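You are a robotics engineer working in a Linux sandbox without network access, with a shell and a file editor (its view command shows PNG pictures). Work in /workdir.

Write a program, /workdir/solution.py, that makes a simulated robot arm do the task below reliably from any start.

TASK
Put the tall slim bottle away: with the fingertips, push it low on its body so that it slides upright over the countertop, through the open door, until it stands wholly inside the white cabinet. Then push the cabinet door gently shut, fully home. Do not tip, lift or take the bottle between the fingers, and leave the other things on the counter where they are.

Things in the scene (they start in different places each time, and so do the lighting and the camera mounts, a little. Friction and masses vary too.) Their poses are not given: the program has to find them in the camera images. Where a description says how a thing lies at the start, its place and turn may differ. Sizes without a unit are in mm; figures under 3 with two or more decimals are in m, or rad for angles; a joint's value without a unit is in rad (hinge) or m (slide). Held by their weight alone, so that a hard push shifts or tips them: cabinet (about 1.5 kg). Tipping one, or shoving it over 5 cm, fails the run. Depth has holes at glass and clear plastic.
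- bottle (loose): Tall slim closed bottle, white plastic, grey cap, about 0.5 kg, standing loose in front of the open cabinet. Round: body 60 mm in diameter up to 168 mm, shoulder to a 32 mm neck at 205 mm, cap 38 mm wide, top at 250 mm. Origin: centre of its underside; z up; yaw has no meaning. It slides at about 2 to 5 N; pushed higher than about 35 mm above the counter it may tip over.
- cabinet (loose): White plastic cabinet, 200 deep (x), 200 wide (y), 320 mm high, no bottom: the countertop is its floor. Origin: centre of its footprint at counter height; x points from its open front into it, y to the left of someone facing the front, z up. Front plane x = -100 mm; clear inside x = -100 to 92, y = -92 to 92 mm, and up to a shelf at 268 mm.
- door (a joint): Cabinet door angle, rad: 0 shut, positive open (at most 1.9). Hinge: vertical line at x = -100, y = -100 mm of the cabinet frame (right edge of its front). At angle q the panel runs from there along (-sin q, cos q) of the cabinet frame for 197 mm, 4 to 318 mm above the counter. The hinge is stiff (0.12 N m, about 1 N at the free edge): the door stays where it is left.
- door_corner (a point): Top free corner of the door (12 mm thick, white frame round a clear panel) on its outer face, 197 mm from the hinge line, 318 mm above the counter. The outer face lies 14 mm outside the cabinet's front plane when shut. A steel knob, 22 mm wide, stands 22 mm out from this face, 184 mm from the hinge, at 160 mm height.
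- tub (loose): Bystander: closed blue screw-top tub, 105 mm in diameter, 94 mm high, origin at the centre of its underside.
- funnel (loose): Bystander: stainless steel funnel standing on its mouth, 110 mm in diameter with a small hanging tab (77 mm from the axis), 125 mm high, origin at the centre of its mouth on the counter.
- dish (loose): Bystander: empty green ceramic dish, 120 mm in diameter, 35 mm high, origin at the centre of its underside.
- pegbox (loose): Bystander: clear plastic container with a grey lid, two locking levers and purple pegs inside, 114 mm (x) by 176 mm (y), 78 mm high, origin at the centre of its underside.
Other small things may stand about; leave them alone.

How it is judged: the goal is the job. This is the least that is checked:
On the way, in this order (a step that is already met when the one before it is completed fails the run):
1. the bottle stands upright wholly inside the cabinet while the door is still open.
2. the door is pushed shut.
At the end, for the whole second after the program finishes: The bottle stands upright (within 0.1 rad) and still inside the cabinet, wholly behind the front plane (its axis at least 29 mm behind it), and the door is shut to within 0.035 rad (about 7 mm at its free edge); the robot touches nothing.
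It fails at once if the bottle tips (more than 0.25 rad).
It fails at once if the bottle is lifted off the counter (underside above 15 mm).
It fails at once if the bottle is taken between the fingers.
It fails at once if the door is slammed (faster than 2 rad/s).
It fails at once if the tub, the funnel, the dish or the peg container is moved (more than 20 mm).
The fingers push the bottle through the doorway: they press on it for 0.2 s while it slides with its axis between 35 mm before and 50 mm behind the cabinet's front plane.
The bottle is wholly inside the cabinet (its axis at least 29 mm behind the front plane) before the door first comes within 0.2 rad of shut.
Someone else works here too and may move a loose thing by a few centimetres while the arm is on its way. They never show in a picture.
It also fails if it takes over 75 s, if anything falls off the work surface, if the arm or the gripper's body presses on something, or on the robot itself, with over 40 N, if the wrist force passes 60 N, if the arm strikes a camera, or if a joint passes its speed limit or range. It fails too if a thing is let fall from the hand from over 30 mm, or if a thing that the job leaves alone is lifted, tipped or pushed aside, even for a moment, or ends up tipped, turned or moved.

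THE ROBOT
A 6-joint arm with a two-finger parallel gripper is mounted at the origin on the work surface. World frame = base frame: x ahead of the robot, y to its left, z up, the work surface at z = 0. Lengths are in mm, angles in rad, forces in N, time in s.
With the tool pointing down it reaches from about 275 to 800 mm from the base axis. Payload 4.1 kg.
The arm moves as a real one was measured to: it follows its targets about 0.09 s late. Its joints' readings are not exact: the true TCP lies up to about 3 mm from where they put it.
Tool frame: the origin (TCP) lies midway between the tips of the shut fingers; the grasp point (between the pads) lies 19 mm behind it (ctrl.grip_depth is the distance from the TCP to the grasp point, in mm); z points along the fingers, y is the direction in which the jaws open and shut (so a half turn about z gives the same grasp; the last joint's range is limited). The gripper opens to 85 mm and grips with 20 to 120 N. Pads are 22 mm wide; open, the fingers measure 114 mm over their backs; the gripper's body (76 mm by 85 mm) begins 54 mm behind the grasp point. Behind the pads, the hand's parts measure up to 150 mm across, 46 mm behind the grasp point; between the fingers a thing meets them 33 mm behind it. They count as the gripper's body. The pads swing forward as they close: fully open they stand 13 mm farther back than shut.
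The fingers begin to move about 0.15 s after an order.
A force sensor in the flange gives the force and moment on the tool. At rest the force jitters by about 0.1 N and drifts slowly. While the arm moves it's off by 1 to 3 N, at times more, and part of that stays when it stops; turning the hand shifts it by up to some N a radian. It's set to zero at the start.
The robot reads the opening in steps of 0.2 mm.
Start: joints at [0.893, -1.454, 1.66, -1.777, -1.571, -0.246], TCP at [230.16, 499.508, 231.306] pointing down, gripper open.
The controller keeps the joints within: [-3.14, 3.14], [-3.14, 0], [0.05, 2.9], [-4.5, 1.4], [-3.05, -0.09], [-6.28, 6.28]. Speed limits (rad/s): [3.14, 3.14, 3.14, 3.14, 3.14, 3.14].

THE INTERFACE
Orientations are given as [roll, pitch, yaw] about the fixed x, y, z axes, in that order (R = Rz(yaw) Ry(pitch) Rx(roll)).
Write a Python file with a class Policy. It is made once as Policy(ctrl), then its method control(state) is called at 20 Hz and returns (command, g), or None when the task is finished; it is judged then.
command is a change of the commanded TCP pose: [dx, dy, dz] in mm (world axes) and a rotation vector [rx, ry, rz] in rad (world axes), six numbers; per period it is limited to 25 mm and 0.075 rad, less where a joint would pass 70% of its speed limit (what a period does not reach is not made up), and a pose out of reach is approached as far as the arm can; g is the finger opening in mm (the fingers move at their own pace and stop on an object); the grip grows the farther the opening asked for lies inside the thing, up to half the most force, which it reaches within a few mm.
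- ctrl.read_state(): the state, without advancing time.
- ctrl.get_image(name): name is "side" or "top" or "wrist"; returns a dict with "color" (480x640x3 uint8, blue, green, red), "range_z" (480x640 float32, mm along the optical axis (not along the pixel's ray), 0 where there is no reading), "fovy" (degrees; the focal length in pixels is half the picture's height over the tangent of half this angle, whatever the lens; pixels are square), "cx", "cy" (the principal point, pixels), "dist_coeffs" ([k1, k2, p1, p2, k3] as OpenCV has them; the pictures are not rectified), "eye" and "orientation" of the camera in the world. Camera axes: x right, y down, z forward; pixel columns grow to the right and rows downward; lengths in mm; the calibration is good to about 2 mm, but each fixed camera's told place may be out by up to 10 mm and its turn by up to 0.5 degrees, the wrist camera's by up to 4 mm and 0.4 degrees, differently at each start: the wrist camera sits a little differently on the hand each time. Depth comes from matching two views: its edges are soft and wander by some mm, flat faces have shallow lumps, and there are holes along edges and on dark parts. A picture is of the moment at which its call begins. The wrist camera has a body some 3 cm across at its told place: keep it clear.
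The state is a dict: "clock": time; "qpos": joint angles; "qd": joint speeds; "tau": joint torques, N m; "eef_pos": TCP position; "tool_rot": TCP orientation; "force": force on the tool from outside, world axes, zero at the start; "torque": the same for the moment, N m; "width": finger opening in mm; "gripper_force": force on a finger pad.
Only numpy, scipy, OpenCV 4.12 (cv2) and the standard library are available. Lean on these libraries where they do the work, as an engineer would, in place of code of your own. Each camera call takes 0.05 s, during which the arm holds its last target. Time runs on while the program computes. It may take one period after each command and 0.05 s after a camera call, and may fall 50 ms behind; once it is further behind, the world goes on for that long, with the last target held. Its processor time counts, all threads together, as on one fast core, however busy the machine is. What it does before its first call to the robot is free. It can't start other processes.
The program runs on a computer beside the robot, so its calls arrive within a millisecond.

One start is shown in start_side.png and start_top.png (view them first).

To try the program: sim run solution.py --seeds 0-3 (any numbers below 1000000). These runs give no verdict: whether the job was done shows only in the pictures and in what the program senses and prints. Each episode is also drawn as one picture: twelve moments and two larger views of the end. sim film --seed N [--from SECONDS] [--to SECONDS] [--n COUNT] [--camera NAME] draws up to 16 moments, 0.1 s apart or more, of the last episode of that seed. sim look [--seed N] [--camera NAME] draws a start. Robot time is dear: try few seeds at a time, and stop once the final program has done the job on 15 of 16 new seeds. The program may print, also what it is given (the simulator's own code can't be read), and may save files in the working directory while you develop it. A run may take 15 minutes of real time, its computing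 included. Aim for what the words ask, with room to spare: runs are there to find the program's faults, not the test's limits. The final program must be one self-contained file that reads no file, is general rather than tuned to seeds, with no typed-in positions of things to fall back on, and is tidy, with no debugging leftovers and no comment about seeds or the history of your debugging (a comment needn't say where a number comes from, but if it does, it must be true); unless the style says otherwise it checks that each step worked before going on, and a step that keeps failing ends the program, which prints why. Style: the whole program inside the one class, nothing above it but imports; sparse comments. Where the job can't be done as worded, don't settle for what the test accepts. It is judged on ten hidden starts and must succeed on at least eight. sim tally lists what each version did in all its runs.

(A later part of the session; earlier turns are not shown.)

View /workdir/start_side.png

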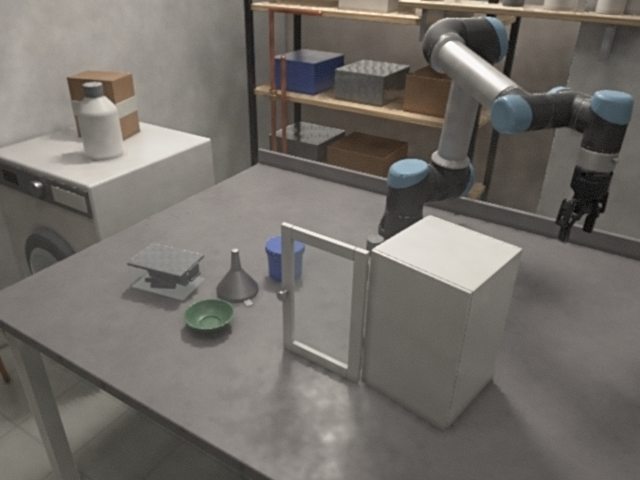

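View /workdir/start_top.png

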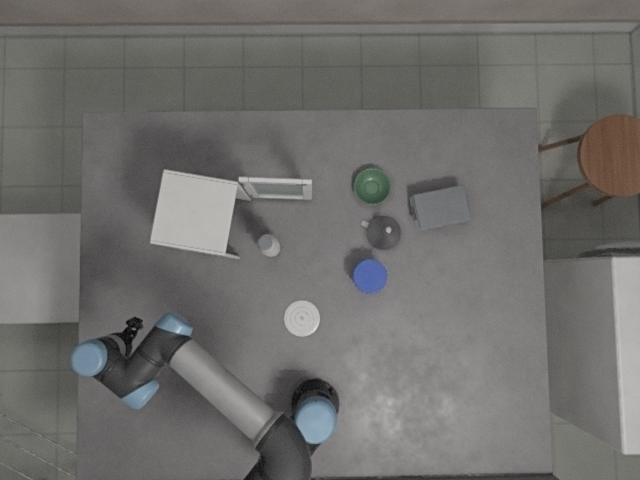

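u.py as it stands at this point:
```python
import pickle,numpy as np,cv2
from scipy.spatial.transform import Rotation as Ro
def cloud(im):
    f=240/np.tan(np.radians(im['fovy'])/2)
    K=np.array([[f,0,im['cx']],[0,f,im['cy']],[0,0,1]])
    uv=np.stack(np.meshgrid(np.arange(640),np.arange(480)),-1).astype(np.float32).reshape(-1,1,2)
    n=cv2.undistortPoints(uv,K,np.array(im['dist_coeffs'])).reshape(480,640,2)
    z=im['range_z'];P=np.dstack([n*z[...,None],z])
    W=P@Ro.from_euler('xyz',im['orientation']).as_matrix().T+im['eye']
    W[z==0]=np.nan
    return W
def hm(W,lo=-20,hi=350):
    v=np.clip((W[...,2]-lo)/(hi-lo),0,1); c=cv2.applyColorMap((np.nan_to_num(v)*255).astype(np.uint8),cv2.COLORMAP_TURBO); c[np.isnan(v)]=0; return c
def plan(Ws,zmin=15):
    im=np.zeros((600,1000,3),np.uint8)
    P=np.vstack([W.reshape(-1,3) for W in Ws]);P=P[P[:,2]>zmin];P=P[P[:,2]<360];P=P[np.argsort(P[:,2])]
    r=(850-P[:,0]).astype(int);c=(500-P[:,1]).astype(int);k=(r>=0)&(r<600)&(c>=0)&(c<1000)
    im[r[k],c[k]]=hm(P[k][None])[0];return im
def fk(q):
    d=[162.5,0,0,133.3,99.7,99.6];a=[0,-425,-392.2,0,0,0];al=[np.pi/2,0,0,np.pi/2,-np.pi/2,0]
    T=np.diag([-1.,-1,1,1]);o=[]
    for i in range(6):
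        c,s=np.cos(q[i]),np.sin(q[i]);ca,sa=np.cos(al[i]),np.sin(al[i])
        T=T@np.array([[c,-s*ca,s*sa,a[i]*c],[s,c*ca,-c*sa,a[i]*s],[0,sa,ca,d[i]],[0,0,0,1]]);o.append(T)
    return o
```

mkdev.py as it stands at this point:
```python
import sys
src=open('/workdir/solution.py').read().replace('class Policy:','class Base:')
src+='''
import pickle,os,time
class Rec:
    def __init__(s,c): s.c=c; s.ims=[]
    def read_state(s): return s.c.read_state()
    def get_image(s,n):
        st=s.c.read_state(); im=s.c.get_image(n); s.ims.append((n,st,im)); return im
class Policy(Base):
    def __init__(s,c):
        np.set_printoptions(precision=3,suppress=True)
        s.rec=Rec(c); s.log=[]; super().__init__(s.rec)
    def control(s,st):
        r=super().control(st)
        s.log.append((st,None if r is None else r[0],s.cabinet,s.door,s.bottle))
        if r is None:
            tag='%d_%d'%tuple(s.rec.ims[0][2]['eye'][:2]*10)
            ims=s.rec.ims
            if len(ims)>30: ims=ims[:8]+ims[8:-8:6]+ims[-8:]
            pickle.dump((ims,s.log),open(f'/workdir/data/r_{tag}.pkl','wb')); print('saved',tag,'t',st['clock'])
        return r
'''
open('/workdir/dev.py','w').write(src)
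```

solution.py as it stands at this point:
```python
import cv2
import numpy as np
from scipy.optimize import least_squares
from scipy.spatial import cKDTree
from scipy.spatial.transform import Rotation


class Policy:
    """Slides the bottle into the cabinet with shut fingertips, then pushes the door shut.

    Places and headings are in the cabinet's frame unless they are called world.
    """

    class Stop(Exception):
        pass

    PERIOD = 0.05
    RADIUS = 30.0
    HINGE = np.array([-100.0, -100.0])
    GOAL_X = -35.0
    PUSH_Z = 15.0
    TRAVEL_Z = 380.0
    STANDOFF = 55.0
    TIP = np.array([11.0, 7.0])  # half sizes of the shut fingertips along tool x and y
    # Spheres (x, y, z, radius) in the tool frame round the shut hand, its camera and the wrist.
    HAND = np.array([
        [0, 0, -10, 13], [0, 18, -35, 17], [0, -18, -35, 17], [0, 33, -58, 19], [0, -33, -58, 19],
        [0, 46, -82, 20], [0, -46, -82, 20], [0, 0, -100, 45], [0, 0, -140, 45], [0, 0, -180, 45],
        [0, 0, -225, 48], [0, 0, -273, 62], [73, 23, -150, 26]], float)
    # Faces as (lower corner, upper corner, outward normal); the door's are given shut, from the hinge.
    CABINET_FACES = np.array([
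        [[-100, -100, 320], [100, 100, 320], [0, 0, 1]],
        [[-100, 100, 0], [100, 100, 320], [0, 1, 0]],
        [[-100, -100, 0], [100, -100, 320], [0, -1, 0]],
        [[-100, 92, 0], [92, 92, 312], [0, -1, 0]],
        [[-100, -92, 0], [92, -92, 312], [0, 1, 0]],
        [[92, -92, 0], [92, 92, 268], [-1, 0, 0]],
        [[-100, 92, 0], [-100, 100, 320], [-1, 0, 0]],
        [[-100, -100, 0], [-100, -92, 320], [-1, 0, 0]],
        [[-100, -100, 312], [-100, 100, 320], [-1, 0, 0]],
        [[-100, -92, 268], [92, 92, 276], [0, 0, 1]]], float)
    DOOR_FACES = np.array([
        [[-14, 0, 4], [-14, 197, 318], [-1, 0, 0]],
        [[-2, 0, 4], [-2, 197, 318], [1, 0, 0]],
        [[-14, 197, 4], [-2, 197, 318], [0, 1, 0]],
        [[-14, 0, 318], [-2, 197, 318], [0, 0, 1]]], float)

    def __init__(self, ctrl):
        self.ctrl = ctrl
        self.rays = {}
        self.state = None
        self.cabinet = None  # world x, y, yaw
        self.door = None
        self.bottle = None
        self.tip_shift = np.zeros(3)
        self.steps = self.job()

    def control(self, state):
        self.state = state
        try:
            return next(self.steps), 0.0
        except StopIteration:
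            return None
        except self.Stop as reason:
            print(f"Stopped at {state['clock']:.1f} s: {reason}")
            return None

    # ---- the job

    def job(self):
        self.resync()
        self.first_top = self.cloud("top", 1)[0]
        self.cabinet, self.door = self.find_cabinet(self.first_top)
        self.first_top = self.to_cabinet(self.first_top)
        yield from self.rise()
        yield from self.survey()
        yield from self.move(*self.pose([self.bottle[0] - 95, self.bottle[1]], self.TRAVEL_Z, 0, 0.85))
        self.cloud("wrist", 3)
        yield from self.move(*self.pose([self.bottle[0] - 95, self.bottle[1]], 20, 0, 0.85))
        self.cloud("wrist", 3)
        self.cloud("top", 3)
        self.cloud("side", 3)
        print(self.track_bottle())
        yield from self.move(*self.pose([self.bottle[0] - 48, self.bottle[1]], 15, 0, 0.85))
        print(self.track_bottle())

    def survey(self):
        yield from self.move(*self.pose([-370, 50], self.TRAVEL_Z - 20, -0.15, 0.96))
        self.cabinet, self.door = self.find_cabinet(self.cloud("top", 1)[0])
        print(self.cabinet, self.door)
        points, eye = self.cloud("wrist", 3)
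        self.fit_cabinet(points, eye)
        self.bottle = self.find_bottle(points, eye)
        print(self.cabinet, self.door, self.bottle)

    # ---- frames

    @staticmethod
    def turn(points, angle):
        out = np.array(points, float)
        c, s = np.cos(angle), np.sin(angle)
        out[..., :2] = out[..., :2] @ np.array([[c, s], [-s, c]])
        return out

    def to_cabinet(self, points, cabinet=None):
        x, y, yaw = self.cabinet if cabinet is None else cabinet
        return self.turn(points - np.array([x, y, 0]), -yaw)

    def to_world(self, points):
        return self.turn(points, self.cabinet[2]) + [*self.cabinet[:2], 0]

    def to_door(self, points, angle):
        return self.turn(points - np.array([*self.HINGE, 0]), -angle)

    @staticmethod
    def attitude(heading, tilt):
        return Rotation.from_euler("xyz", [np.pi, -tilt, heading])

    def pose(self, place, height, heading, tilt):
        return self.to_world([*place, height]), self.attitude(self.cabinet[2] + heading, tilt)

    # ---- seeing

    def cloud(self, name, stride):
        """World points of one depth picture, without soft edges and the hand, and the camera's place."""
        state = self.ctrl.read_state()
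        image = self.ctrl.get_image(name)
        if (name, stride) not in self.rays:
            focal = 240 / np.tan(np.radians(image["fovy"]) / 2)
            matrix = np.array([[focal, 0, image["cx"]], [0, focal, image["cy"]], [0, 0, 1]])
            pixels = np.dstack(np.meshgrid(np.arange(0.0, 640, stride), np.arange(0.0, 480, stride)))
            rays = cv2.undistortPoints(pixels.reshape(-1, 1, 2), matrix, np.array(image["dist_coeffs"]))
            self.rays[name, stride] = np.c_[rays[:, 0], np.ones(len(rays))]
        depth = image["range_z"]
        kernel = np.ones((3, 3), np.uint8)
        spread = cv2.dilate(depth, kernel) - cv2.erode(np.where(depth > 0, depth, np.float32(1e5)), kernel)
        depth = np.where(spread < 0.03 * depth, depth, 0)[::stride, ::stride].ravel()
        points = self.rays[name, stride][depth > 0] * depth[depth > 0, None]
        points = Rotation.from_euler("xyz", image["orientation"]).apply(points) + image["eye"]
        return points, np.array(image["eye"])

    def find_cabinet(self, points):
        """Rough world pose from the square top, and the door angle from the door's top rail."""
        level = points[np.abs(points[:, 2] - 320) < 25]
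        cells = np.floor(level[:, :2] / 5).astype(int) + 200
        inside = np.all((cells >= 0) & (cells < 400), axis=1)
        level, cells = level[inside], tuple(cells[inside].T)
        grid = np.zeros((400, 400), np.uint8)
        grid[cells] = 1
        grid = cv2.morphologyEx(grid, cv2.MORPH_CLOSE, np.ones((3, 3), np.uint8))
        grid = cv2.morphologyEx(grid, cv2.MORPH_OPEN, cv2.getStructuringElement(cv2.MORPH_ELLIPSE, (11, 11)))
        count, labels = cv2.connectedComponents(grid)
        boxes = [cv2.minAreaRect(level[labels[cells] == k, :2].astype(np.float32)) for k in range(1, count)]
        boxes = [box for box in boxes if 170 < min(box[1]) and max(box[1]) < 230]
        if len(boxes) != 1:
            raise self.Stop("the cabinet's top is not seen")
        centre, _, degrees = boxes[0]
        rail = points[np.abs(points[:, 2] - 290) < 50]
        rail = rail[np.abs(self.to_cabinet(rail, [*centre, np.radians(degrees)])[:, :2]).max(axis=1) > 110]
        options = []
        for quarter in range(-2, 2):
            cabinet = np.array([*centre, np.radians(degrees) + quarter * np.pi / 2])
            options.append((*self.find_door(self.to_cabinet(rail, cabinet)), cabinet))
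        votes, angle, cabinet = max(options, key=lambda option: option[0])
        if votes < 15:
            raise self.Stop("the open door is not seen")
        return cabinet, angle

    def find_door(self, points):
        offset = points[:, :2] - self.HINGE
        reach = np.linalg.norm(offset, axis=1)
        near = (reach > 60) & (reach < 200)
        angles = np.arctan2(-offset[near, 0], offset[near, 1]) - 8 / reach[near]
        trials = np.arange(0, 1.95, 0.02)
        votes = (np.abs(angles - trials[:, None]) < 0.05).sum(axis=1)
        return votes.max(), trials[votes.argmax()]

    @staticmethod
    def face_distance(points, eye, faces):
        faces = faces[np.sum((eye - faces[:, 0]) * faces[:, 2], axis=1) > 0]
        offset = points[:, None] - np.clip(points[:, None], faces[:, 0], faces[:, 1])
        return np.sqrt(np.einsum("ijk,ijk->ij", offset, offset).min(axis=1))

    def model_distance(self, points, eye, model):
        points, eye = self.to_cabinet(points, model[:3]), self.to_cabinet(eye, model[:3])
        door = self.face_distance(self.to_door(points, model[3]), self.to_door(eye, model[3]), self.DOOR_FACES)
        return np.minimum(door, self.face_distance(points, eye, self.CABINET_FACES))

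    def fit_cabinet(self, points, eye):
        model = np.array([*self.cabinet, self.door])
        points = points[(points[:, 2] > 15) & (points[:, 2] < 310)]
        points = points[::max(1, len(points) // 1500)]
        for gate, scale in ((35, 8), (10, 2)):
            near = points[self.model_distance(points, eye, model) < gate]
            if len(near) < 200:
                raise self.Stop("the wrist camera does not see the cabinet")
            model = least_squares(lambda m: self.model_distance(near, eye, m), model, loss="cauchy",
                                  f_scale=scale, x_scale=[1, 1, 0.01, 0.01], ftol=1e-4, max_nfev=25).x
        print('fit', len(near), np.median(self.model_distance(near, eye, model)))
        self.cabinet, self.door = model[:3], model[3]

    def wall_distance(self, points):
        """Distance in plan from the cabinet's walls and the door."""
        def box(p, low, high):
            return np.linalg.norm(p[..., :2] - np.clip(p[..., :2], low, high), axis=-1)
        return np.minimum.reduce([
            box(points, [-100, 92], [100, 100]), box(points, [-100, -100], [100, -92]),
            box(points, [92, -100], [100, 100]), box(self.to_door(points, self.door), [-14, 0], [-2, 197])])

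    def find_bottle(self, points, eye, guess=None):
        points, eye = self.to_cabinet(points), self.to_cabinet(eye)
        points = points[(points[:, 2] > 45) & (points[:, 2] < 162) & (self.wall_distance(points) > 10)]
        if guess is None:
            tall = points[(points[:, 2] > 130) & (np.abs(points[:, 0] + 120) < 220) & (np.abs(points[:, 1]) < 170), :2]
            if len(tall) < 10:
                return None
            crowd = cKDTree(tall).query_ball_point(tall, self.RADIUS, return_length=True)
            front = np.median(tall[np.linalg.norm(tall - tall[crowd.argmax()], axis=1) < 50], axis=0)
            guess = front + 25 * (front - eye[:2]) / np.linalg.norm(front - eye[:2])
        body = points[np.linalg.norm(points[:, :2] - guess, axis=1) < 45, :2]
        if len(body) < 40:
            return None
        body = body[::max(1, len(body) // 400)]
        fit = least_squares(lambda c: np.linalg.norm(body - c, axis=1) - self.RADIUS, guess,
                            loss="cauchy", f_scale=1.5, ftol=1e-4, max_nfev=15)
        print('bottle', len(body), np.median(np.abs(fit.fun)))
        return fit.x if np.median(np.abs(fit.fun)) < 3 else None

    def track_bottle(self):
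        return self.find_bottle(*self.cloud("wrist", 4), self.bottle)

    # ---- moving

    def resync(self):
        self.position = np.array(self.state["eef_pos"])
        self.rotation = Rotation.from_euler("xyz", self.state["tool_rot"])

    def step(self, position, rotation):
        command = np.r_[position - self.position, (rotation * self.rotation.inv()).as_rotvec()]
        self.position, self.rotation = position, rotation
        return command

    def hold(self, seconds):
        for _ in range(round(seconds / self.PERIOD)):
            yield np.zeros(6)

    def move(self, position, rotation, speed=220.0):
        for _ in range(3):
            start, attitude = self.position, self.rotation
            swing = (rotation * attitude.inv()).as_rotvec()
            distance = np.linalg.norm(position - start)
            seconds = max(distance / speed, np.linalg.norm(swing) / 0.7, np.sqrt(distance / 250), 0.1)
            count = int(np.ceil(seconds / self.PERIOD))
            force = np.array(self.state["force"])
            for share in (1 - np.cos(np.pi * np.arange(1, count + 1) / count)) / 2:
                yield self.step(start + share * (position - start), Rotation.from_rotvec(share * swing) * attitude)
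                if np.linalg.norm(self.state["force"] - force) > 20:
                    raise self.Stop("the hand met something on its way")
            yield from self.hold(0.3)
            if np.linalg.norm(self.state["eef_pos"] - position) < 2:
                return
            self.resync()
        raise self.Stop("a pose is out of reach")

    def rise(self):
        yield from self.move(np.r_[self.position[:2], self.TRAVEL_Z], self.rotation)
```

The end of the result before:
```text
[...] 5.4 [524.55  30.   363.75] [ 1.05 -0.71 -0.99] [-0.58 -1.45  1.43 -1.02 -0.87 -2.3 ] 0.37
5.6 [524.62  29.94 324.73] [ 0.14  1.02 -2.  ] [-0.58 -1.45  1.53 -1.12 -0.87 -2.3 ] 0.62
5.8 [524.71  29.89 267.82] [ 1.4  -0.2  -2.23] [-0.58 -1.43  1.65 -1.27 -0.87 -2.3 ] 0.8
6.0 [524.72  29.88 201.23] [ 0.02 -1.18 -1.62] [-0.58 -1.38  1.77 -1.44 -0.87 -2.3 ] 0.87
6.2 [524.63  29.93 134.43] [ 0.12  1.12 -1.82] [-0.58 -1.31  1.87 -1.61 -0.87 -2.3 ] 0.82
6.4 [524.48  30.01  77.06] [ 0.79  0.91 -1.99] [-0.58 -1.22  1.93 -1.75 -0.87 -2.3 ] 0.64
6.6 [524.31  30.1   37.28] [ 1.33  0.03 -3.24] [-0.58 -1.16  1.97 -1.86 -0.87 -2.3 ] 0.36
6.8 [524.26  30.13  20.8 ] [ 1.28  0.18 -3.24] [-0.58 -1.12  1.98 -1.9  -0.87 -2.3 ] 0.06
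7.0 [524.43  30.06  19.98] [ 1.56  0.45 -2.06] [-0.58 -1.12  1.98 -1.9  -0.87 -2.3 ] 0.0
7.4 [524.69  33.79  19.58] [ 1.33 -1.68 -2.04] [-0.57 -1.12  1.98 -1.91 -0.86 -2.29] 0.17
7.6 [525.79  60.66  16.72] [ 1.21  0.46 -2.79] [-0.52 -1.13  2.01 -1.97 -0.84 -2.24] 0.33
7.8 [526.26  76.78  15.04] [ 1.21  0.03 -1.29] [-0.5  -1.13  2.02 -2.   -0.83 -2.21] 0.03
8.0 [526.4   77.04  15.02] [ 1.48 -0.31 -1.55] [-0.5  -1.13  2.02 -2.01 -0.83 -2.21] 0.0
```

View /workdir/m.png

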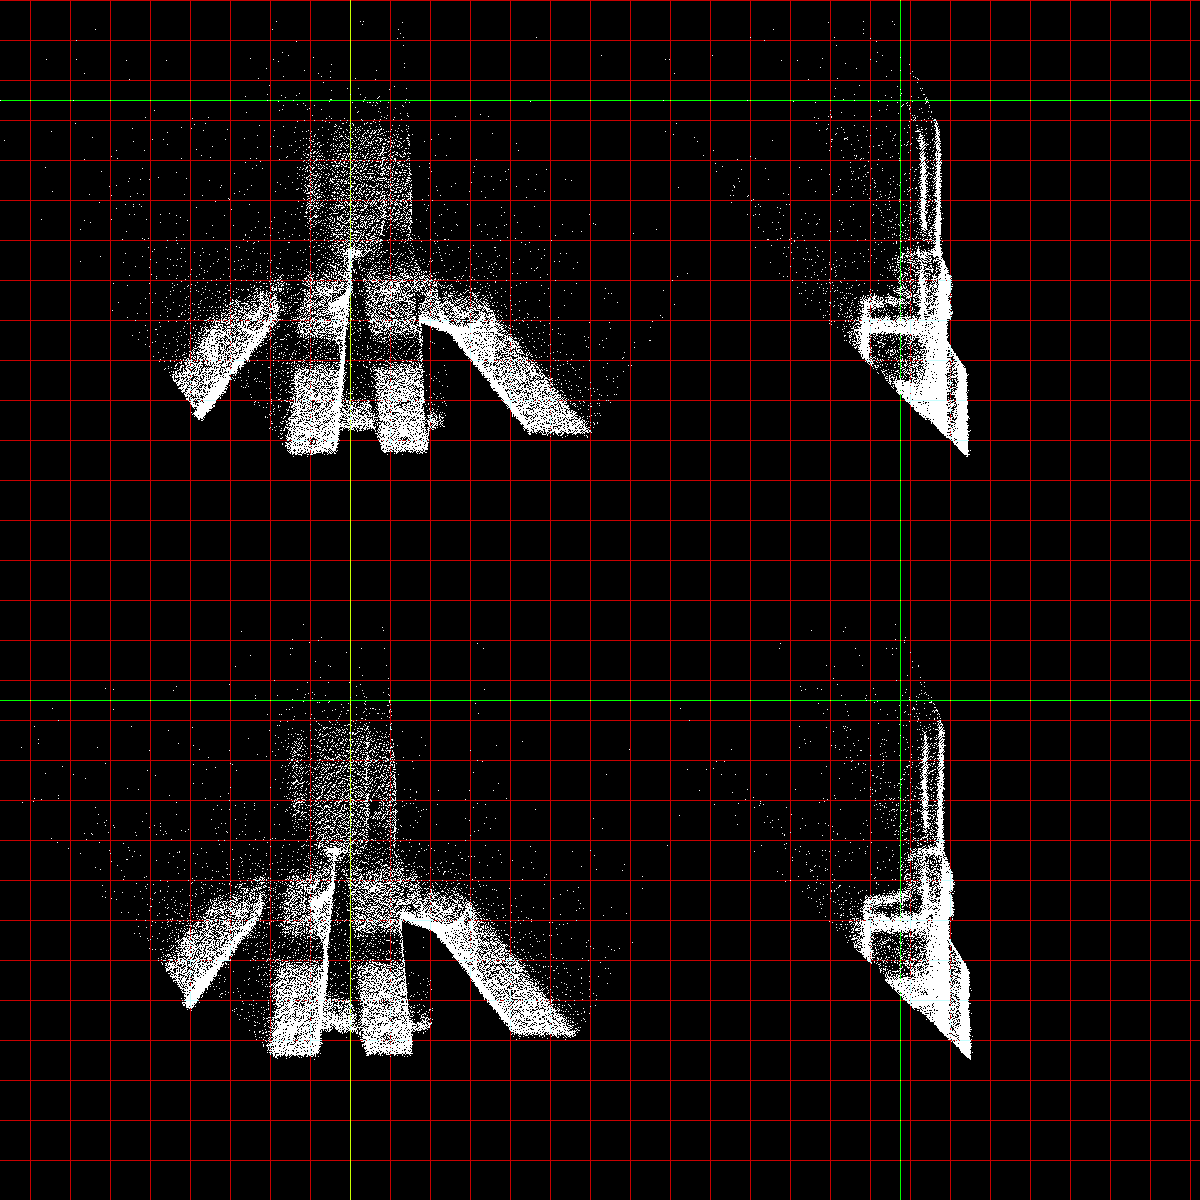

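```bash
cd /workdir; cat > solution.py <<'E'
import cv2
import numpy as np
from scipy.optimize import least_squares
from scipy.spatial import cKDTree
from scipy.spatial.transform import Rotation


class Policy:
    """Slides the bottle into the cabinet with shut fingertips, then pushes the door shut.

    Places and headings are in the cabinet's frame unless they are called world.
    """

    class Stop(Exception):
        pass

    PERIOD = 0.05
    TIME_LIMIT = 72.0
    RADIUS = 30.0
    HINGE = np.array([-100.0, -100.0, 0.0])
    GOAL_X = -35.0
    INSIDE_X = -58.0
    SHUT = 0.018
    PUSH_Z = 15.0
    DOOR_Z = 296.0
    DOOR_LEVER = 165.0
    TRAVEL_Z = 365.0
    # Spheres (x, y, z, radius) in the tool frame round the shut hand, its camera and, last, the wrist.
    HAND = np.array([
        [0, 0, -10, 15], [0, 12, -35, 17], [0, -12, -35, 17], [0, 30, -58, 17], [0, -30, -58, 17],
        [0, 48, -85, 18], [0, -48, -85, 18], [0, 0, -105, 45], [0, 0, -140, 45], [0, 0, -180, 45],
        [73, 23, -150, 26], [0, 0, -225, 48], [0, 0, -273, 62]], float)
    # Faces as (lower corner, upper corner, outward normal); the door's are given shut, from the hinge.
    CABINET_FACES = np.array([
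        [[-100, 100, 0], [100, 100, 320], [0, 1, 0]],
        [[-100, -100, 0], [100, -100, 320], [0, -1, 0]],
        [[-100, 92, 0], [92, 92, 312], [0, -1, 0]],
        [[-100, -92, 0], [92, -92, 312], [0, 1, 0]],
        [[92, -92, 0], [92, 92, 268], [-1, 0, 0]],
        [[-100, 92, 0], [-100, 100, 320], [-1, 0, 0]],
        [[-100, -100, 0], [-100, -92, 320], [-1, 0, 0]]], float)
    DOOR_FACES = np.array([
        [[-14, 0, 4], [-14, 197, 318], [-1, 0, 0]],
        [[-2, 0, 4], [-2, 197, 318], [1, 0, 0]],
        [[-14, 197, 4], [-2, 197, 318], [0, 1, 0]]], float)

    def __init__(self, ctrl):
        self.ctrl = ctrl
        self.rays = {}
        self.state = None
        self.position = self.rotation = None  # commanded TCP pose, world
        self.cabinet = None  # world x, y, yaw
        self.top_cabinet = None  # the same as the top camera has it
        self.door = None
        self.bottle = None
        self.obstacles = None
        self.camera_offset = 0.0
        self.steps = self.job()

    def control(self, state):
        self.state = state
        try:
            if state["clock"] > self.TIME_LIMIT:
                raise self.Stop("out of time")
            return next(self.steps), 0.0
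        except StopIteration:
            return None
        except self.Stop as reason:
            print(f"Stopped at {state['clock']:.1f} s: {reason}")
            return None

    # The job

    def job(self):
        self.resync()
        first_view = self.fixed_cloud("top")
        self.cabinet, self.door = self.find_cabinet(first_view)
        yield from self.rise()
        self.calibrate_camera()
        yield from self.survey()

        for _ in range(3):
            if self.bottle[0] > self.INSIDE_X:
                break
            self.map_obstacles(first_view)
            start = yield from self.approach()
            if start is not None:
                yield from self.push(*start)
            yield from self.rise()
            yield from self.survey()
        if self.bottle[0] <= self.INSIDE_X:
            raise self.Stop("the bottle is still not inside after three tries")
        print(f"Bottle inside: axis {self.bottle[0] + 100:.0f} mm behind the front, at y = {self.bottle[1]:.0f} mm")

        for _ in range(3):
            yield from self.move(*self.door_pose(self.door, self.TRAVEL_Z, 25))
            if self.cabinet_moved():
                yield from self.survey()
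                continue
            yield from self.shut_door()
            yield from self.rise()
            yield from self.inspect_door()
            if self.door < self.SHUT:
                print(f"Door shut: {self.door:.3f} rad")
                return
        raise self.Stop(f"the door is still {self.door:.2f} rad open after three tries")

    def survey(self):
        for _ in range(3):
            yield from self.move(*self.look_pose())
            self.top_cabinet, self.door = self.find_cabinet(self.fixed_cloud("top"))
            self.cabinet = self.top_cabinet
            view = self.wrist_cloud(3)
            if self.fit_cabinet(*view, free=[0, 1, 2, 3]):
                self.bottle = self.find_bottle(*view)
                if self.bottle is not None:
                    return
        raise self.Stop("the wrist camera does not find the cabinet and the bottle")

    def approach(self):
        """Comes down behind the bottle in stages, looking again after each; None if a new survey is needed."""
        for height in (self.TRAVEL_Z, 170, 60, self.PUSH_Z):
            place, heading, tilt = self.plan_start()
            yield from self.move(*self.pose(place, height, heading, tilt))
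            if self.cabinet_moved():
                return None
            seen = self.find_bottle(*self.wrist_cloud(4), self.bottle)
            if seen is not None:
                self.bottle = seen
            elif height < self.TRAVEL_Z:
                return None
        return heading, tilt

    def push(self, heading, tilt):
        """Keeps the fingertips behind the bottle's centre, as seen on its course, and backs out afterwards."""
        lane = self.lane()
        rest = self.state["force"]
        trail, misses = [], 0
        deadline = self.state["clock"] + 18
        while self.state["clock"] < deadline and misses < 5:
            here = self.to_cabinet(self.state["eef_pos"])[:2]
            seen = self.find_bottle(*self.wrist_cloud(4), self.bottle)
            if seen is None:
                misses += 1
                yield from self.hold(self.PERIOD)
                continue
            self.bottle, misses = seen, 0
            if seen[0] > self.GOAL_X or np.linalg.norm(self.state["force"] - rest) > 12:
                break
            course = self.course(lane)
            best = self.best_heading(course, tilt, [0])[1]
            heading += np.clip(best - heading, -0.02, 0.02)
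            gap, aside = self.turn(self.contact_place(course, heading, tilt) - here, -course)
            ahead = np.interp(gap, [4, 25], [3, 6]) * np.interp(abs(aside), [3, 12], [1, 0.2])
            if abs(aside) > 15 and gap < 20:
                ahead = -3
            stride = self.turn([ahead, np.clip(0.35 * aside, -3, 3)], course)
            place = self.to_cabinet(self.position)[:2] + stride
            trail.append((place, heading))
            yield self.step(*self.pose(place, self.PUSH_Z, heading, tilt))

        # The hand may rise only once it is clear of the bottle and out from under the shelf.
        place = self.to_cabinet(self.position)[:2]
        back = max(40, place[0] + 175)
        yield from self.move(*self.pose(place - self.turn([back, 0], heading), self.PUSH_Z + 15, heading, tilt), 120)

    def shut_door(self):
        yield from self.move(*self.door_pose(self.door, self.DOOR_Z, 25))
        first, last = self.door + 25 / self.DOOR_LEVER, min(0.07, self.door + 0.05)
        yield from self.move(*self.door_pose(first, self.DOOR_Z, 0))
        rest = self.state["force"]
        for share in self.ease((first - last) / 0.3):
            yield self.step(*self.door_pose(first + share * (last - first), self.DOOR_Z, 0))
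            if np.linalg.norm(self.state["force"] - rest) > 7:
                raise self.Stop("something blocks the door")

        # The force reading is good only at rest, so the last bit goes in small steps until the door meets its stop.
        readings = []
        for angle in np.arange(last, -0.04, -0.8 / self.DOOR_LEVER):
            yield self.step(*self.door_pose(angle, self.DOOR_Z, 0))
            yield from self.hold(0.25)
            readings.append(-self.turn(self.state["force"], -self.cabinet[2])[0])
            if len(readings) > 3 and readings[-1] > np.median(readings[:-1]) + 2:
                break
        print(angle, np.array(readings))
        yield from self.move(*self.door_pose(0, self.DOOR_Z, 25))

    def inspect_door(self):
        yield from self.move(*self.look_pose())
        points, eye = self.wrist_cloud(3)
        local = self.to_cabinet(points)
        self.door = self.find_door(local[(local[:, 2] > 30) & (local[:, 2] < 330) & (local[:, 0] < -104)])[1]
        if not self.fit_cabinet(points, eye, free=[0, 3]):
            raise self.Stop("the wrist camera does not find the door")

    # Planning

    def lane(self):
        return np.clip(self.bottle[1], -5, 20)

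    def course(self, lane):
        x, y = self.bottle
        course = np.arctan2(lane - y, 80)
        if x < -135 and y > 35:  # keep wide of the left wall's front edge
            course = min(course, np.arctan2(35 - y, -115 - x))
        return np.clip(course, -0.9, 0.5)

    def contact_place(self, course, heading, tilt):
        """Where the TCP is when the fingertips' upper edge touches the bottle and pushes it along course."""
        touch = [11 * np.cos(tilt), np.clip(30 * (course - heading), -7, 7)]
        return self.bottle - self.turn([self.RADIUS, 0], course) - self.turn(touch, heading)

    def clearance(self, place, heading, tilt):
        centres = self.attitude(heading, tilt).apply(self.HAND[:, :3]) + [*place, self.PUSH_Z]
        distance = np.minimum(self.wall_distance(centres), self.obstacles.query(centres, [5], distance_upper_bound=120)[0][:, 0])
        from_base = np.linalg.norm(self.to_world(centres[-1])[:2]) - 245
        return min((distance - self.HAND[:, 3]).min(), from_base)

    def best_heading(self, course, tilt, standoffs):
        """The hand's heading nearest to the course that leaves it room, as (score, heading, clearance)."""
        options = []
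        for heading in course + np.linspace(-0.7, 0.7, 15):
            place = self.contact_place(course, heading, tilt)
            room = min(self.clearance(place - self.turn([s, 0], course), heading, tilt) for s in standoffs)
            options.append((min(room, 30) - 20 * abs(heading - course), heading, room))
        return max(options)

    def plan_start(self):
        course = self.course(self.lane())
        options = []
        for tilt, standoff, cost in ((0.85, 55, 0), (0.75, 55, 2), (0.75, 35, 6), (0.7, 20, 12)):
            score, heading, room = self.best_heading(course, tilt, [0, standoff])
            options.append((score - cost, room, heading, tilt, standoff))
        _, room, heading, tilt, standoff = max(options)
        print('plan', self.bottle, course, np.array(max(options)))
        if room < 5:
            raise self.Stop("there is no room for the hand behind the bottle")
        return self.contact_place(course, heading, tilt) - self.turn([standoff, 0], course), heading, tilt

    def wall_distance(self, points):
        """Distance in plan from the cabinet's walls and the door."""
        def box(p, low, high):
            return np.linalg.norm(p[:, :2] - np.clip(p[:, :2], low, high), axis=1)

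        return np.minimum.reduce([
            box(points, [-100, 92], [100, 100]), box(points, [-100, -100], [100, -92]),
            box(points, [92, -100], [100, 100]), box(self.to_door(points, self.door), [-14, 0], [-2, 197])])

    # Frames and poses

    @staticmethod
    def turn(points, angle):
        out = np.array(points, float)
        c, s = np.cos(angle), np.sin(angle)
        out[..., :2] = out[..., :2] @ np.array([[c, s], [-s, c]])
        return out

    def to_cabinet(self, points, cabinet=None):
        x, y, yaw = self.cabinet if cabinet is None else cabinet
        return self.turn(points - np.array([x, y, 0]), -yaw)

    def to_world(self, points):
        return self.turn(points, self.cabinet[2]) + [*self.cabinet[:2], 0]

    def to_door(self, points, angle):
        return self.turn(points - self.HINGE, -angle)

    @staticmethod
    def attitude(heading, tilt):
        return Rotation.from_euler("xyz", [np.pi, -tilt, heading])

    def pose(self, place, height, heading, tilt):
        return self.to_world([*place, height]), self.attitude(self.cabinet[2] + heading, tilt)

    def look_pose(self):
        return self.pose([-370, 30], self.TRAVEL_Z, -0.05, 0.92)

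    def door_pose(self, angle, height, gap):
        """Fingers pointing down, gap away from the outer face of the door at this angle."""
        finger = 11 * abs(np.cos(angle)) + 13 * abs(np.sin(angle))
        place = self.HINGE[:2] + self.turn([-14 - finger - gap, self.DOOR_LEVER], angle)
        return self.pose(place, height, 0, 0)

    # Seeing

    def cloud(self, name, stride):
        """World points of one depth picture, without those on soft edges, and the camera's place."""
        image = self.ctrl.get_image(name)
        if (name, stride) not in self.rays:
            focal = 240 / np.tan(np.radians(image["fovy"]) / 2)
            matrix = np.array([[focal, 0, image["cx"]], [0, focal, image["cy"]], [0, 0, 1]])
            pixels = np.dstack(np.meshgrid(np.arange(0.0, 640, stride), np.arange(0.0, 480, stride)))
            rays = cv2.undistortPoints(pixels.reshape(-1, 1, 2), matrix, np.array(image["dist_coeffs"]))
            self.rays[name, stride] = np.c_[rays[:, 0], np.ones(len(rays))]
        depth = image["range_z"]
        kernel = np.ones((3, 3), np.uint8)
        spread = cv2.dilate(depth, kernel) - cv2.erode(np.where(depth > 0, depth, np.float32(1e5)), kernel)
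        depth = np.where(spread < 0.03 * depth, depth, 0)[::stride, ::stride].ravel()
        points = self.rays[name, stride][depth > 0] * depth[depth > 0, None]
        eye = np.array(image["eye"])
        return points @ Rotation.from_euler("xyz", image["orientation"]).as_matrix().T + eye, eye

    def fixed_cloud(self, name):
        points = self.cloud(name, 1)[0]
        points[:, 2] -= np.median(points[np.abs(points[:, 2]) < 30, 2])
        return points[(points[:, 2] > 20) & (points[:, 2] < 350)]

    def tool_view(self, stride):
        state = self.ctrl.read_state()
        points, eye = self.cloud("wrist", stride)
        axes = Rotation.from_euler("xyz", state["tool_rot"]).as_matrix()
        return points, eye, axes, (points - state["eef_pos"]) @ axes

    def wrist_cloud(self, stride):
        points, eye, axes, local = self.tool_view(stride)
        hand = (local[:, 0] < 25) & (local[:, 2] < 10)
        shift = self.camera_offset * axes[:, 1]
        return points[~hand] - shift, eye - shift

    def calibrate_camera(self):
        """The shut pads lie about tool y = 0, which gives the wrist camera's sideways error."""
        if self.state["width"] > 2:
            raise self.Stop("the fingers do not shut")
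        local = self.tool_view(1)[3]
        pads = local[(np.abs(local[:, 2] + 20) < 12) & (np.abs(local[:, 0] - 9) < 8) & (np.abs(local[:, 1]) < 22)]
        if len(pads) < 200:
            raise self.Stop("the wrist camera does not see the fingertips")
        pads = pads[pads[:, 0] > np.percentile(pads[:, 0], 80) - 1.5]
        self.camera_offset = np.mean(np.percentile(pads[:, 1], [10, 90]))
        print('offset', self.camera_offset, np.percentile(pads[:, 1], [10, 90]))

    @staticmethod
    def find_top(points):
        """World x, y and yaw (up to quarter turns) of the cabinet's square top, or None."""
        level = points[(np.abs(points[:, 2] - 320) < 20) & (np.abs(points[:, :2]).max(axis=1) < 1000)]
        cells = tuple(np.floor(level[:, :2] / 5).astype(int).T + 200)
        grid = np.zeros((400, 400), np.uint8)
        grid[cells] = 1
        grid = cv2.morphologyEx(grid, cv2.MORPH_CLOSE, np.ones((3, 3), np.uint8))
        grid = cv2.morphologyEx(grid, cv2.MORPH_OPEN, cv2.getStructuringElement(cv2.MORPH_ELLIPSE, (11, 11)))
        count, labels = cv2.connectedComponents(grid)
        for label in range(1, count):
            centre, size, degrees = cv2.minAreaRect(level[labels[cells] == label, :2].astype(np.float32))
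            if 175 < min(size) and max(size) < 230:
                return np.array([*centre, np.radians(degrees)])
        return None

    def find_cabinet(self, points):
        """Rough world pose and door angle from above; the door's top rail tells which side is the front."""
        top = self.find_top(points)
        if top is None:
            raise self.Stop("the cabinet's top is not seen")
        rail = points[points[:, 2] > 270]
        rail = rail[np.abs(self.to_cabinet(rail, top)[:, :2]).max(axis=1) > 110]
        poses = [top + [0, 0, quarter * np.pi / 2] for quarter in range(-2, 2)]
        doors = [self.find_door(self.to_cabinet(rail, pose)) for pose in poses]
        best = np.argmax([votes for votes, _ in doors])
        if doors[best][0] < 15:
            raise self.Stop("the open door is not seen")
        return poses[best], doors[best][1]

    def find_door(self, points):
        offset = (points - self.HINGE)[:, :2]
        reach = np.linalg.norm(offset, axis=1)
        near = (reach > 60) & (reach < 200)
        angles = np.arctan2(-offset[near, 0], offset[near, 1]) - 8 / reach[near]
        trials = np.arange(0, 1.95, 0.02)
        votes = (np.abs(angles - trials[:, None]) < 0.05).sum(axis=1)
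        return votes.max(), trials[votes.argmax()]

    def cabinet_moved(self):
        top = self.find_top(self.fixed_cloud("top"))
        if top is None:
            return False
        change = top - self.top_cabinet
        print('top change', change)
        return np.linalg.norm(change[:2]) > 10 or abs(np.sin(2 * change[2])) > 0.14

    @staticmethod
    def face_distance(points, eye, faces):
        faces = faces[np.sum((eye - faces[:, 0]) * faces[:, 2], axis=1) > 0]
        offset = points[:, None] - np.clip(points[:, None], faces[:, 0], faces[:, 1])
        return np.sqrt(np.einsum("ijk,ijk->ij", offset, offset).min(axis=1, initial=1e6))

    def fit_cabinet(self, points, eye, free):
        """Refines the free ones of (x, y, yaw, door angle) by fitting the faces turned to the camera."""
        def model(values):
            change = np.zeros(4)
            change[free] = values * np.array([1, 1, 0.01, 0.01])[free]
            return self.cabinet + self.turn(change[:3], self.cabinet[2]), self.door + change[3]

        def distance(values, world):
            cabinet, door = model(values)
            local, view = self.to_cabinet(world, cabinet), self.to_cabinet(eye, cabinet)
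            return np.minimum(self.face_distance(local, view, self.CABINET_FACES), self.face_distance(
                self.to_door(local, door), self.to_door(view, door), self.DOOR_FACES))

        points = points[(points[:, 2] > 15) & (points[:, 2] < 305)]
        points = points[self.wall_distance(self.to_cabinet(points)) < 40]
        points = points[::max(1, len(points) // 1200)]
        values = np.zeros(len(free))
        for gate, scale in ((40, 8), (10, 2)):
            near = points[distance(values, points) < gate]
            if len(near) < 200:
                return False
            fit = least_squares(distance, values, args=(near,), loss="cauchy", f_scale=scale, ftol=1e-4, max_nfev=30)
            values = fit.x
        print('fit', self.state['clock'], len(points), len(near), np.median(fit.fun), values, model(values))
        if np.median(fit.fun) > 2:
            return False
        self.cabinet, self.door = model(values)
        return True

    def find_bottle(self, points, eye, guess=None):
        points, eye = self.to_cabinet(points), self.to_cabinet(eye)
        points = points[(points[:, 2] > 45) & (points[:, 2] < 165)]
        points = points[self.wall_distance(points) > 10]
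        if guess is None:
            likely = (points[:, 2] > 130) & (np.abs(points[:, 0] + 120) < 220) & (np.abs(points[:, 1]) < 170)
        else:
            likely = np.linalg.norm(points[:, :2] - guess, axis=1) < 90
        if likely.sum() < 15:
            return None
        seeds = points[likely, :2][::max(1, likely.sum() // 150)]
        densest = seeds[cKDTree(seeds).query_ball_point(seeds, self.RADIUS, return_length=True).argmax()]
        front = np.median(seeds[np.linalg.norm(seeds - densest, axis=1) < 50], axis=0)
        centre = front + 25 * (front - eye[:2]) / np.linalg.norm(front - eye[:2])
        body = points[np.linalg.norm(points[:, :2] - centre, axis=1) < 45, :2]
        if len(body) < 60:
            return None
        body = body[::max(1, len(body) // 300)]
        fit = least_squares(lambda c: np.linalg.norm(body - c, axis=1) - self.RADIUS, centre,
                            loss="cauchy", f_scale=1.5, ftol=1e-4, max_nfev=15)
        return fit.x if np.median(np.abs(fit.fun)) < 2 else None

    def map_obstacles(self, first_view):
        """The things on the counter; the first view and the side camera show what the arm now hides from above."""
        above = self.to_cabinet(np.vstack([first_view, self.fixed_cloud("top")]), self.top_cabinet)
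        points = np.vstack([above, self.to_cabinet(self.fixed_cloud("side"))])
        points = points[(points[:, 2] < 160) & (np.abs(points[:, :2] + [400, 0]).max(axis=1) < 300)]
        other = (self.wall_distance(points) > 45) & (np.linalg.norm(points[:, :2] - self.bottle, axis=1) > 85)
        self.obstacles = cKDTree(points[other])

    # Moving

    def resync(self):
        self.position = np.array(self.state["eef_pos"])
        self.rotation = Rotation.from_euler("xyz", self.state["tool_rot"])

    def step(self, position, rotation):
        command = np.r_[position - self.position, (rotation * self.rotation.inv()).as_rotvec()]
        self.position, self.rotation = position, rotation
        return command

    def hold(self, seconds):
        for _ in range(round(seconds / self.PERIOD)):
            yield np.zeros(6)

    def ease(self, seconds):
        count = max(2, int(np.ceil(seconds / self.PERIOD)))
        return (1 - np.cos(np.pi * np.arange(1, count + 1) / count)) / 2

    def move(self, position, rotation, speed=170.0):
        for _ in range(3):
            start, attitude = self.position, self.rotation
            swing = (rotation * attitude.inv()).as_rotvec()
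            distance = np.linalg.norm(position - start)
            rest = self.state["force"]
            for share in self.ease(max(distance / speed, np.linalg.norm(swing) / 0.6, np.sqrt(distance / 200))):
                yield self.step(start + share * (position - start), Rotation.from_rotvec(share * swing) * attitude)
                if np.linalg.norm(self.state["force"] - rest) > 15:
                    raise self.Stop("the hand met something on its way")
            yield from self.hold(0.3)
            self.resync()
            if np.linalg.norm(self.position - position) < 2 and (rotation * self.rotation.inv()).magnitude() < 0.02:
                return
        raise self.Stop("a pose is out of reach")

    def rise(self):
        yield from self.move(np.r_[self.position[:2], self.TRAVEL_Z], self.rotation)
E
sed -i 's/s.cabinet,s.door,s.bottle))/s.cabinet,s.door,s.bottle,None if s.obstacles is None or r is not None else s.obstacles.data))/' mkdev.py
python3 mkdev.py; sim run dev.py --seeds 0-1
```

```text
seed 0: ran (40.14 s, 0.09 s of it while the program computed)
  peaks (forces smoothed over 0.04 s; joint_speed as a share of its limit): {'wrist_N': 2.61, 'joint_speed': 0.5}
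  printed:
    offset 1.8491964197507467 [-3.154  6.853]
    fit 4.55 1323 1244 0.7378757459068128 [-6.541 10.764  2.858  0.747] (array([483.929, 369.246,   1.389]), np.float64(1.5274740142737044))
    plan [-186.556   27.64 ] -0.09520619609954815 [17.944 29.944 -0.095  0.7   20.   ]
    top change [-3.187  0.534  0.02 ]
    plan [-186.556   27.64 ] -0.09520619609954815 [17.944 29.944 -0.095  0.7   20.   ]
    top change [-2.922  3.115  0.043]
    plan [-186.168   27.879] -0.09817614505460429 [18.    30.142 -0.098  0.7   20.   ]
    top change [-3.147 -0.366  0.018]
    plan [-186.307   28.08 ] -0.10065456870556634 [18.    30.056 -0.101  0.7   20.   ]
    top change [-2.24  -0.64   0.044]
    fit 20.45 2264 2054 0.7355643544850566 [-6.044  9.304  1.582  2.885] (array([484.088, 369.15 ,   1.388]), np.float64(1.528845727913186))
    Bottle inside: axis 70 mm behind the front, at y = 23 mm
    top change [0.754 0.165 0.001]
    -0.02212121212121218 [1.101 0.577 1.188 0.942 0.844 0.864 0.858 1.201 0.793 0.938 0.848 1.094
     0.751 0.473 0.842 1.115 1.009 1.184 1.322 3.063]
    fit 38.7 1272 1250 0.7123753786016893 [ 0.879 -3.651] (array([484.248, 370.014,   1.388]), np.float64(0.003485406712840103))
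    Door shut: 0.003 rad
    saved 3916_-158 t 38.7
seed 1: ran (41.45 s, 0.05 s of it while the program computed)
  peaks (forces smoothed over 0.04 s; joint_speed as a share of its limit): {'wrist_N': 2.94, 'joint_speed': 0.39}
  printed:
    offset -2.0296643154552223 [-7.147  3.087]
    fit 5.1 1433 1357 0.7186758407447371 [-18.708 -10.981   1.669  -1.071] (array([585.3  , 327.678,   1.529]), np.float64(1.5692947001546682))
    plan [-204.682   46.503] -0.31991172239014554 [28.    35.615 -0.32   0.75  55.   ]
    top change [ 0.824 -0.896  0.004]
    plan [-204.682   46.503] -0.31991172239014554 [28.    35.615 -0.32   0.75  55.   ]
    top change [0.758 1.711 0.037]
    plan [-204.39    47.933] -0.3359335535516847 [28.    37.759 -0.336  0.75  55.   ]
    top change [0.669 0.555 0.009]
    plan [-204.794   48.294] -0.3399436919262509 [28.    38.108 -0.34   0.75  55.   ]
    top change [2.135 0.257 0.006]
    fit 22.05 2255 2090 0.7998954285435502 [-20.63   -8.092  -2.532   4.696] (array([585.002, 327.724,   1.531]), np.float64(1.5669605772184663))
    Bottle inside: axis 68 mm behind the front, at y = 10 mm
    top change [ 0.11  -0.698 -0.04 ]
    -0.01727272727272733 [-0.886 -0.382 -0.949 -0.858 -0.727 -0.29  -0.217 -0.408 -0.715 -0.621
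     -0.739 -0.614 -0.454 -0.36  -0.3   -0.314 -0.28   0.166  1.796]
    fit 40.1 1265 1239 0.6424795319618326 [ 0.961 -3.952] (array([585.039, 328.684,   1.531]), np.float64(0.00048055040336793253))
    Door shut: 0.000 rad
    saved 3691_-37 t 40.1
seed 0 drawn, picture: /workdir/pics/film_10_0.png
seed 1 drawn, picture: /workdir/pics/film_10_1.png
2 run
```

View /workdir/pics/film_10_0.png

```bash
cd /workdir; cat > an.py <<'E'
from u import *
import sys
np.set_printoptions(precision=2,suppress=True,linewidth=200)
out=[]
for f in sys.argv[1:]:
  ims,log=pickle.load(open(f'data/r_{f}.pkl','rb'))
  print(f);k=0
  for s,c,cab,door,b,o in log:
    if s['eef_pos'][2]<22:
      k+=1
      if k%5==0:
        p=Ro.from_euler('z',-cab[2]).apply(s['eef_pos']-[*cab[:2],0]);h=s['tool_rot'][2]-cab[2]
        print(round(s['clock'],2),p,round(h,2),b,'rel',Ro.from_euler('z',-h).apply([*b,0]-p)[:2],Ro.from_euler('z',-cab[2]).apply(s['force']))
  o=log[-1][-1];im=np.zeros((600,700,3),np.uint8)
  im[(300-o[:,1]).astype(int).clip(0,599),(700+o[:,0]).astype(int).clip(0,699)]=hm(o[None],0,160)[0]
  cv2.line(im,(600,200),(600,400),(255,255,255));cv2.line(im,(403,400),(600,400),(255,255,255))
  out.append(cv2.dilate(im,np.ones((2,2))))
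cv2.imwrite('m.png',np.hstack(out))
E
python3 an.py 3916_-158 3691_-37
```

View /workdir/m.png

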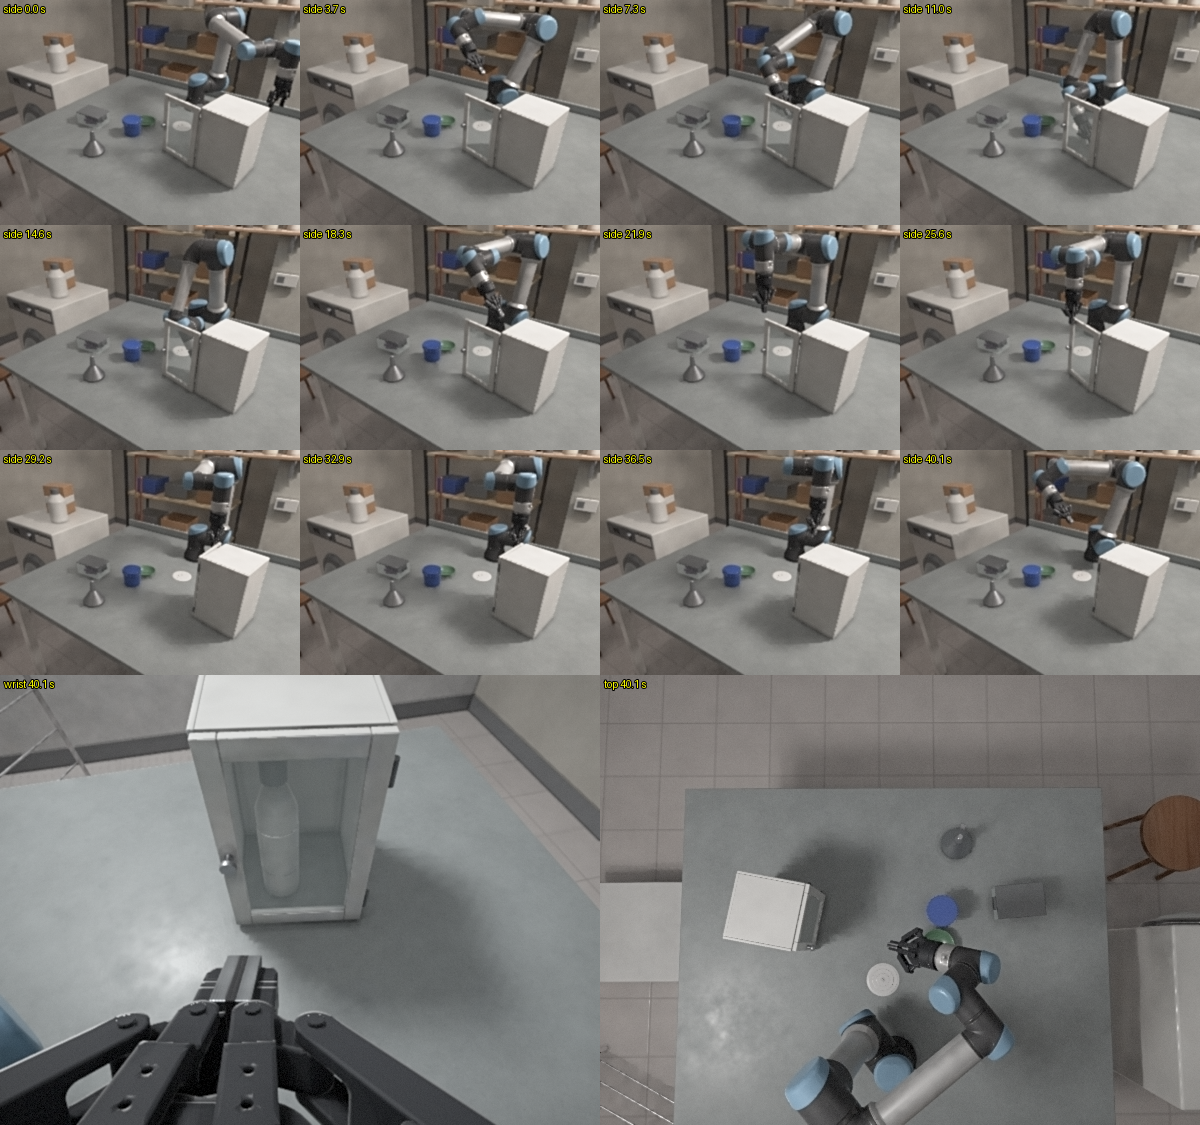

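```text
3916_-158
9.35 [-244.42   34.     14.96] -0.1 [-186.31   28.08] rel [58.41 -0.03] [-0.85  0.95  4.11]
9.85 [-234.51   32.92   15.01] -0.1 [-186.6    27.93] rel [48.17 -0.15] [-1.66  0.92  4.13]
10.35 [-216.88   30.92   15.  ] -0.1 [-182.5    27.32] rel [34.57 -0.21] [-3.36  1.48  3.7 ]
10.85 [-202.02   28.77   15.01] -0.08 [-167.61   25.74] rel [34.54 -0.28] [-2.87  1.95  4.02]
11.35 [-187.13   26.73   15.02] -0.06 [-152.65   24.38] rel [34.56 -0.25] [-2.94  2.41  3.4 ]
11.85 [-172.18   25.14   15.02] -0.05 [-137.66   23.3 ] rel [34.56 -0.24] [-3.29  1.45  3.77]
12.35 [-157.23   23.88   15.02] -0.04 [-122.71   22.55] rel [34.54 -0.1 ] [-2.42  1.91  4.26]
12.85 [-142.24   23.07   15.03] -0.03 [-107.74   22.05] rel [34.51 -0.06] [-2.93  1.57  4.3 ]
13.35 [-127.24   22.38   15.05] -0.02 [-92.74  21.56] rel [34.51 -0.06] [-3.46  1.95  4.55]
13.85 [-112.24   21.96   15.02] -0.02 [-77.74  21.33] rel [34.5  -0.01] [-2.88  1.8   4.6 ]
14.35 [-97.25  21.73  15.04] -0.02 [-62.77  21.26] rel [34.48  0.1 ] [-3.14  1.54  4.18]
14.85 [-82.24  21.61  15.04] -0.01 [-47.74  21.19] rel [34.5   0.07] [-3.39  1.56  4.16]
15.35 [-67.22  22.92  15.05] 0.06 [-32.72  21.77] rel [34.35 -3.34] [-3.64  1.7   3.81]
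15.65 [-73.13  23.02  16.21] 0.09 [-32.72  21.77] rel [40.15 -4.69] [-0.51  0.99  2.7 ]
15.9 [-109.68   19.76   21.17] 0.09 [-32.72  21.77] rel [76.84 -4.55] [-0.26  1.79  3.  ]
3691_-37
9.75 [-292.53   79.35   14.98] -0.34 [-204.79   48.29] rel [93.07 -0.01] [-0.57 -0.02 -0.96]
10.25 [-281.59   75.65   15.01] -0.34 [-204.6    48.35] rel [81.69  0.04] [-2.27  0.56 -2.2 ]
10.75 [-253.33   65.68   15.03] -0.34 [-204.54   48.39] rel [51.77 -0.04] [-1.96  0.2  -2.16]
11.25 [-235.03   59.06   14.99] -0.34 [-202.45   47.31] rel [34.64 -0.23] [-3.92  1.41 -1.84]
11.75 [-221.42   52.4    14.98] -0.29 [-188.82   40.88] rel [34.52 -1.82] [-2.48  1.05 -2.19]
12.25 [-208.05   43.95   15.01] -0.21 [-174.71   34.94] rel [34.49 -1.77] [-2.41  0.74 -1.32]
12.75 [-194.09   36.71   15.04] -0.15 [-160.17   29.9 ] rel [34.56 -1.74] [-2.96  1.25 -0.8 ]
13.25 [-179.67   30.68   15.04] -0.09 [-145.48   25.93] rel [34.49 -1.57] [-1.83 -0.55 -0.64]
13.75 [-164.98   25.8    15.06] -0.05 [-130.53   22.52] rel [34.57 -1.59] [-2.23 -0.48 -0.78]
14.25 [-150.07   21.72   15.08] -0.01 [-115.54   19.81] rel [34.55 -1.53] [-2.54 -0.74  0.1 ]
14.75 [-135.06   18.44   15.09] 0.02 [-100.53   17.68] rel [34.51 -1.42] [-2.68 -1.17 -0.68]
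15.25 [-119.92   15.37   15.04] -0.0 [-85.25  15.59] rel [34.67  0.37] [-2.12 -0.8  -1.72]
15.75 [-106.03    8.93   15.03] -0.1 [-70.72  12.55] rel [34.74  7.27] [-1.79  0.44 -1.24]
16.25 [-91.65   3.96  15.02] -0.2 [-55.88  10.71] rel [33.66 13.86] [-2.77 -0.06 -1.27]
16.75 [-76.57   4.11  15.01] -0.3 [-40.34  10.97] rel [32.52 17.4 ] [-3.1   0.27 -0.92]
17.15 [-69.28   5.36  15.29] -0.29 [-34.33  11.33] rel [31.85 15.59] [ 0.64 -0.45 -1.89]
17.4 [-94.1   12.66  18.87] -0.29 [-34.33  11.33] rel [57.72 15.57] [-0.8  -0.19 -2.25]
```

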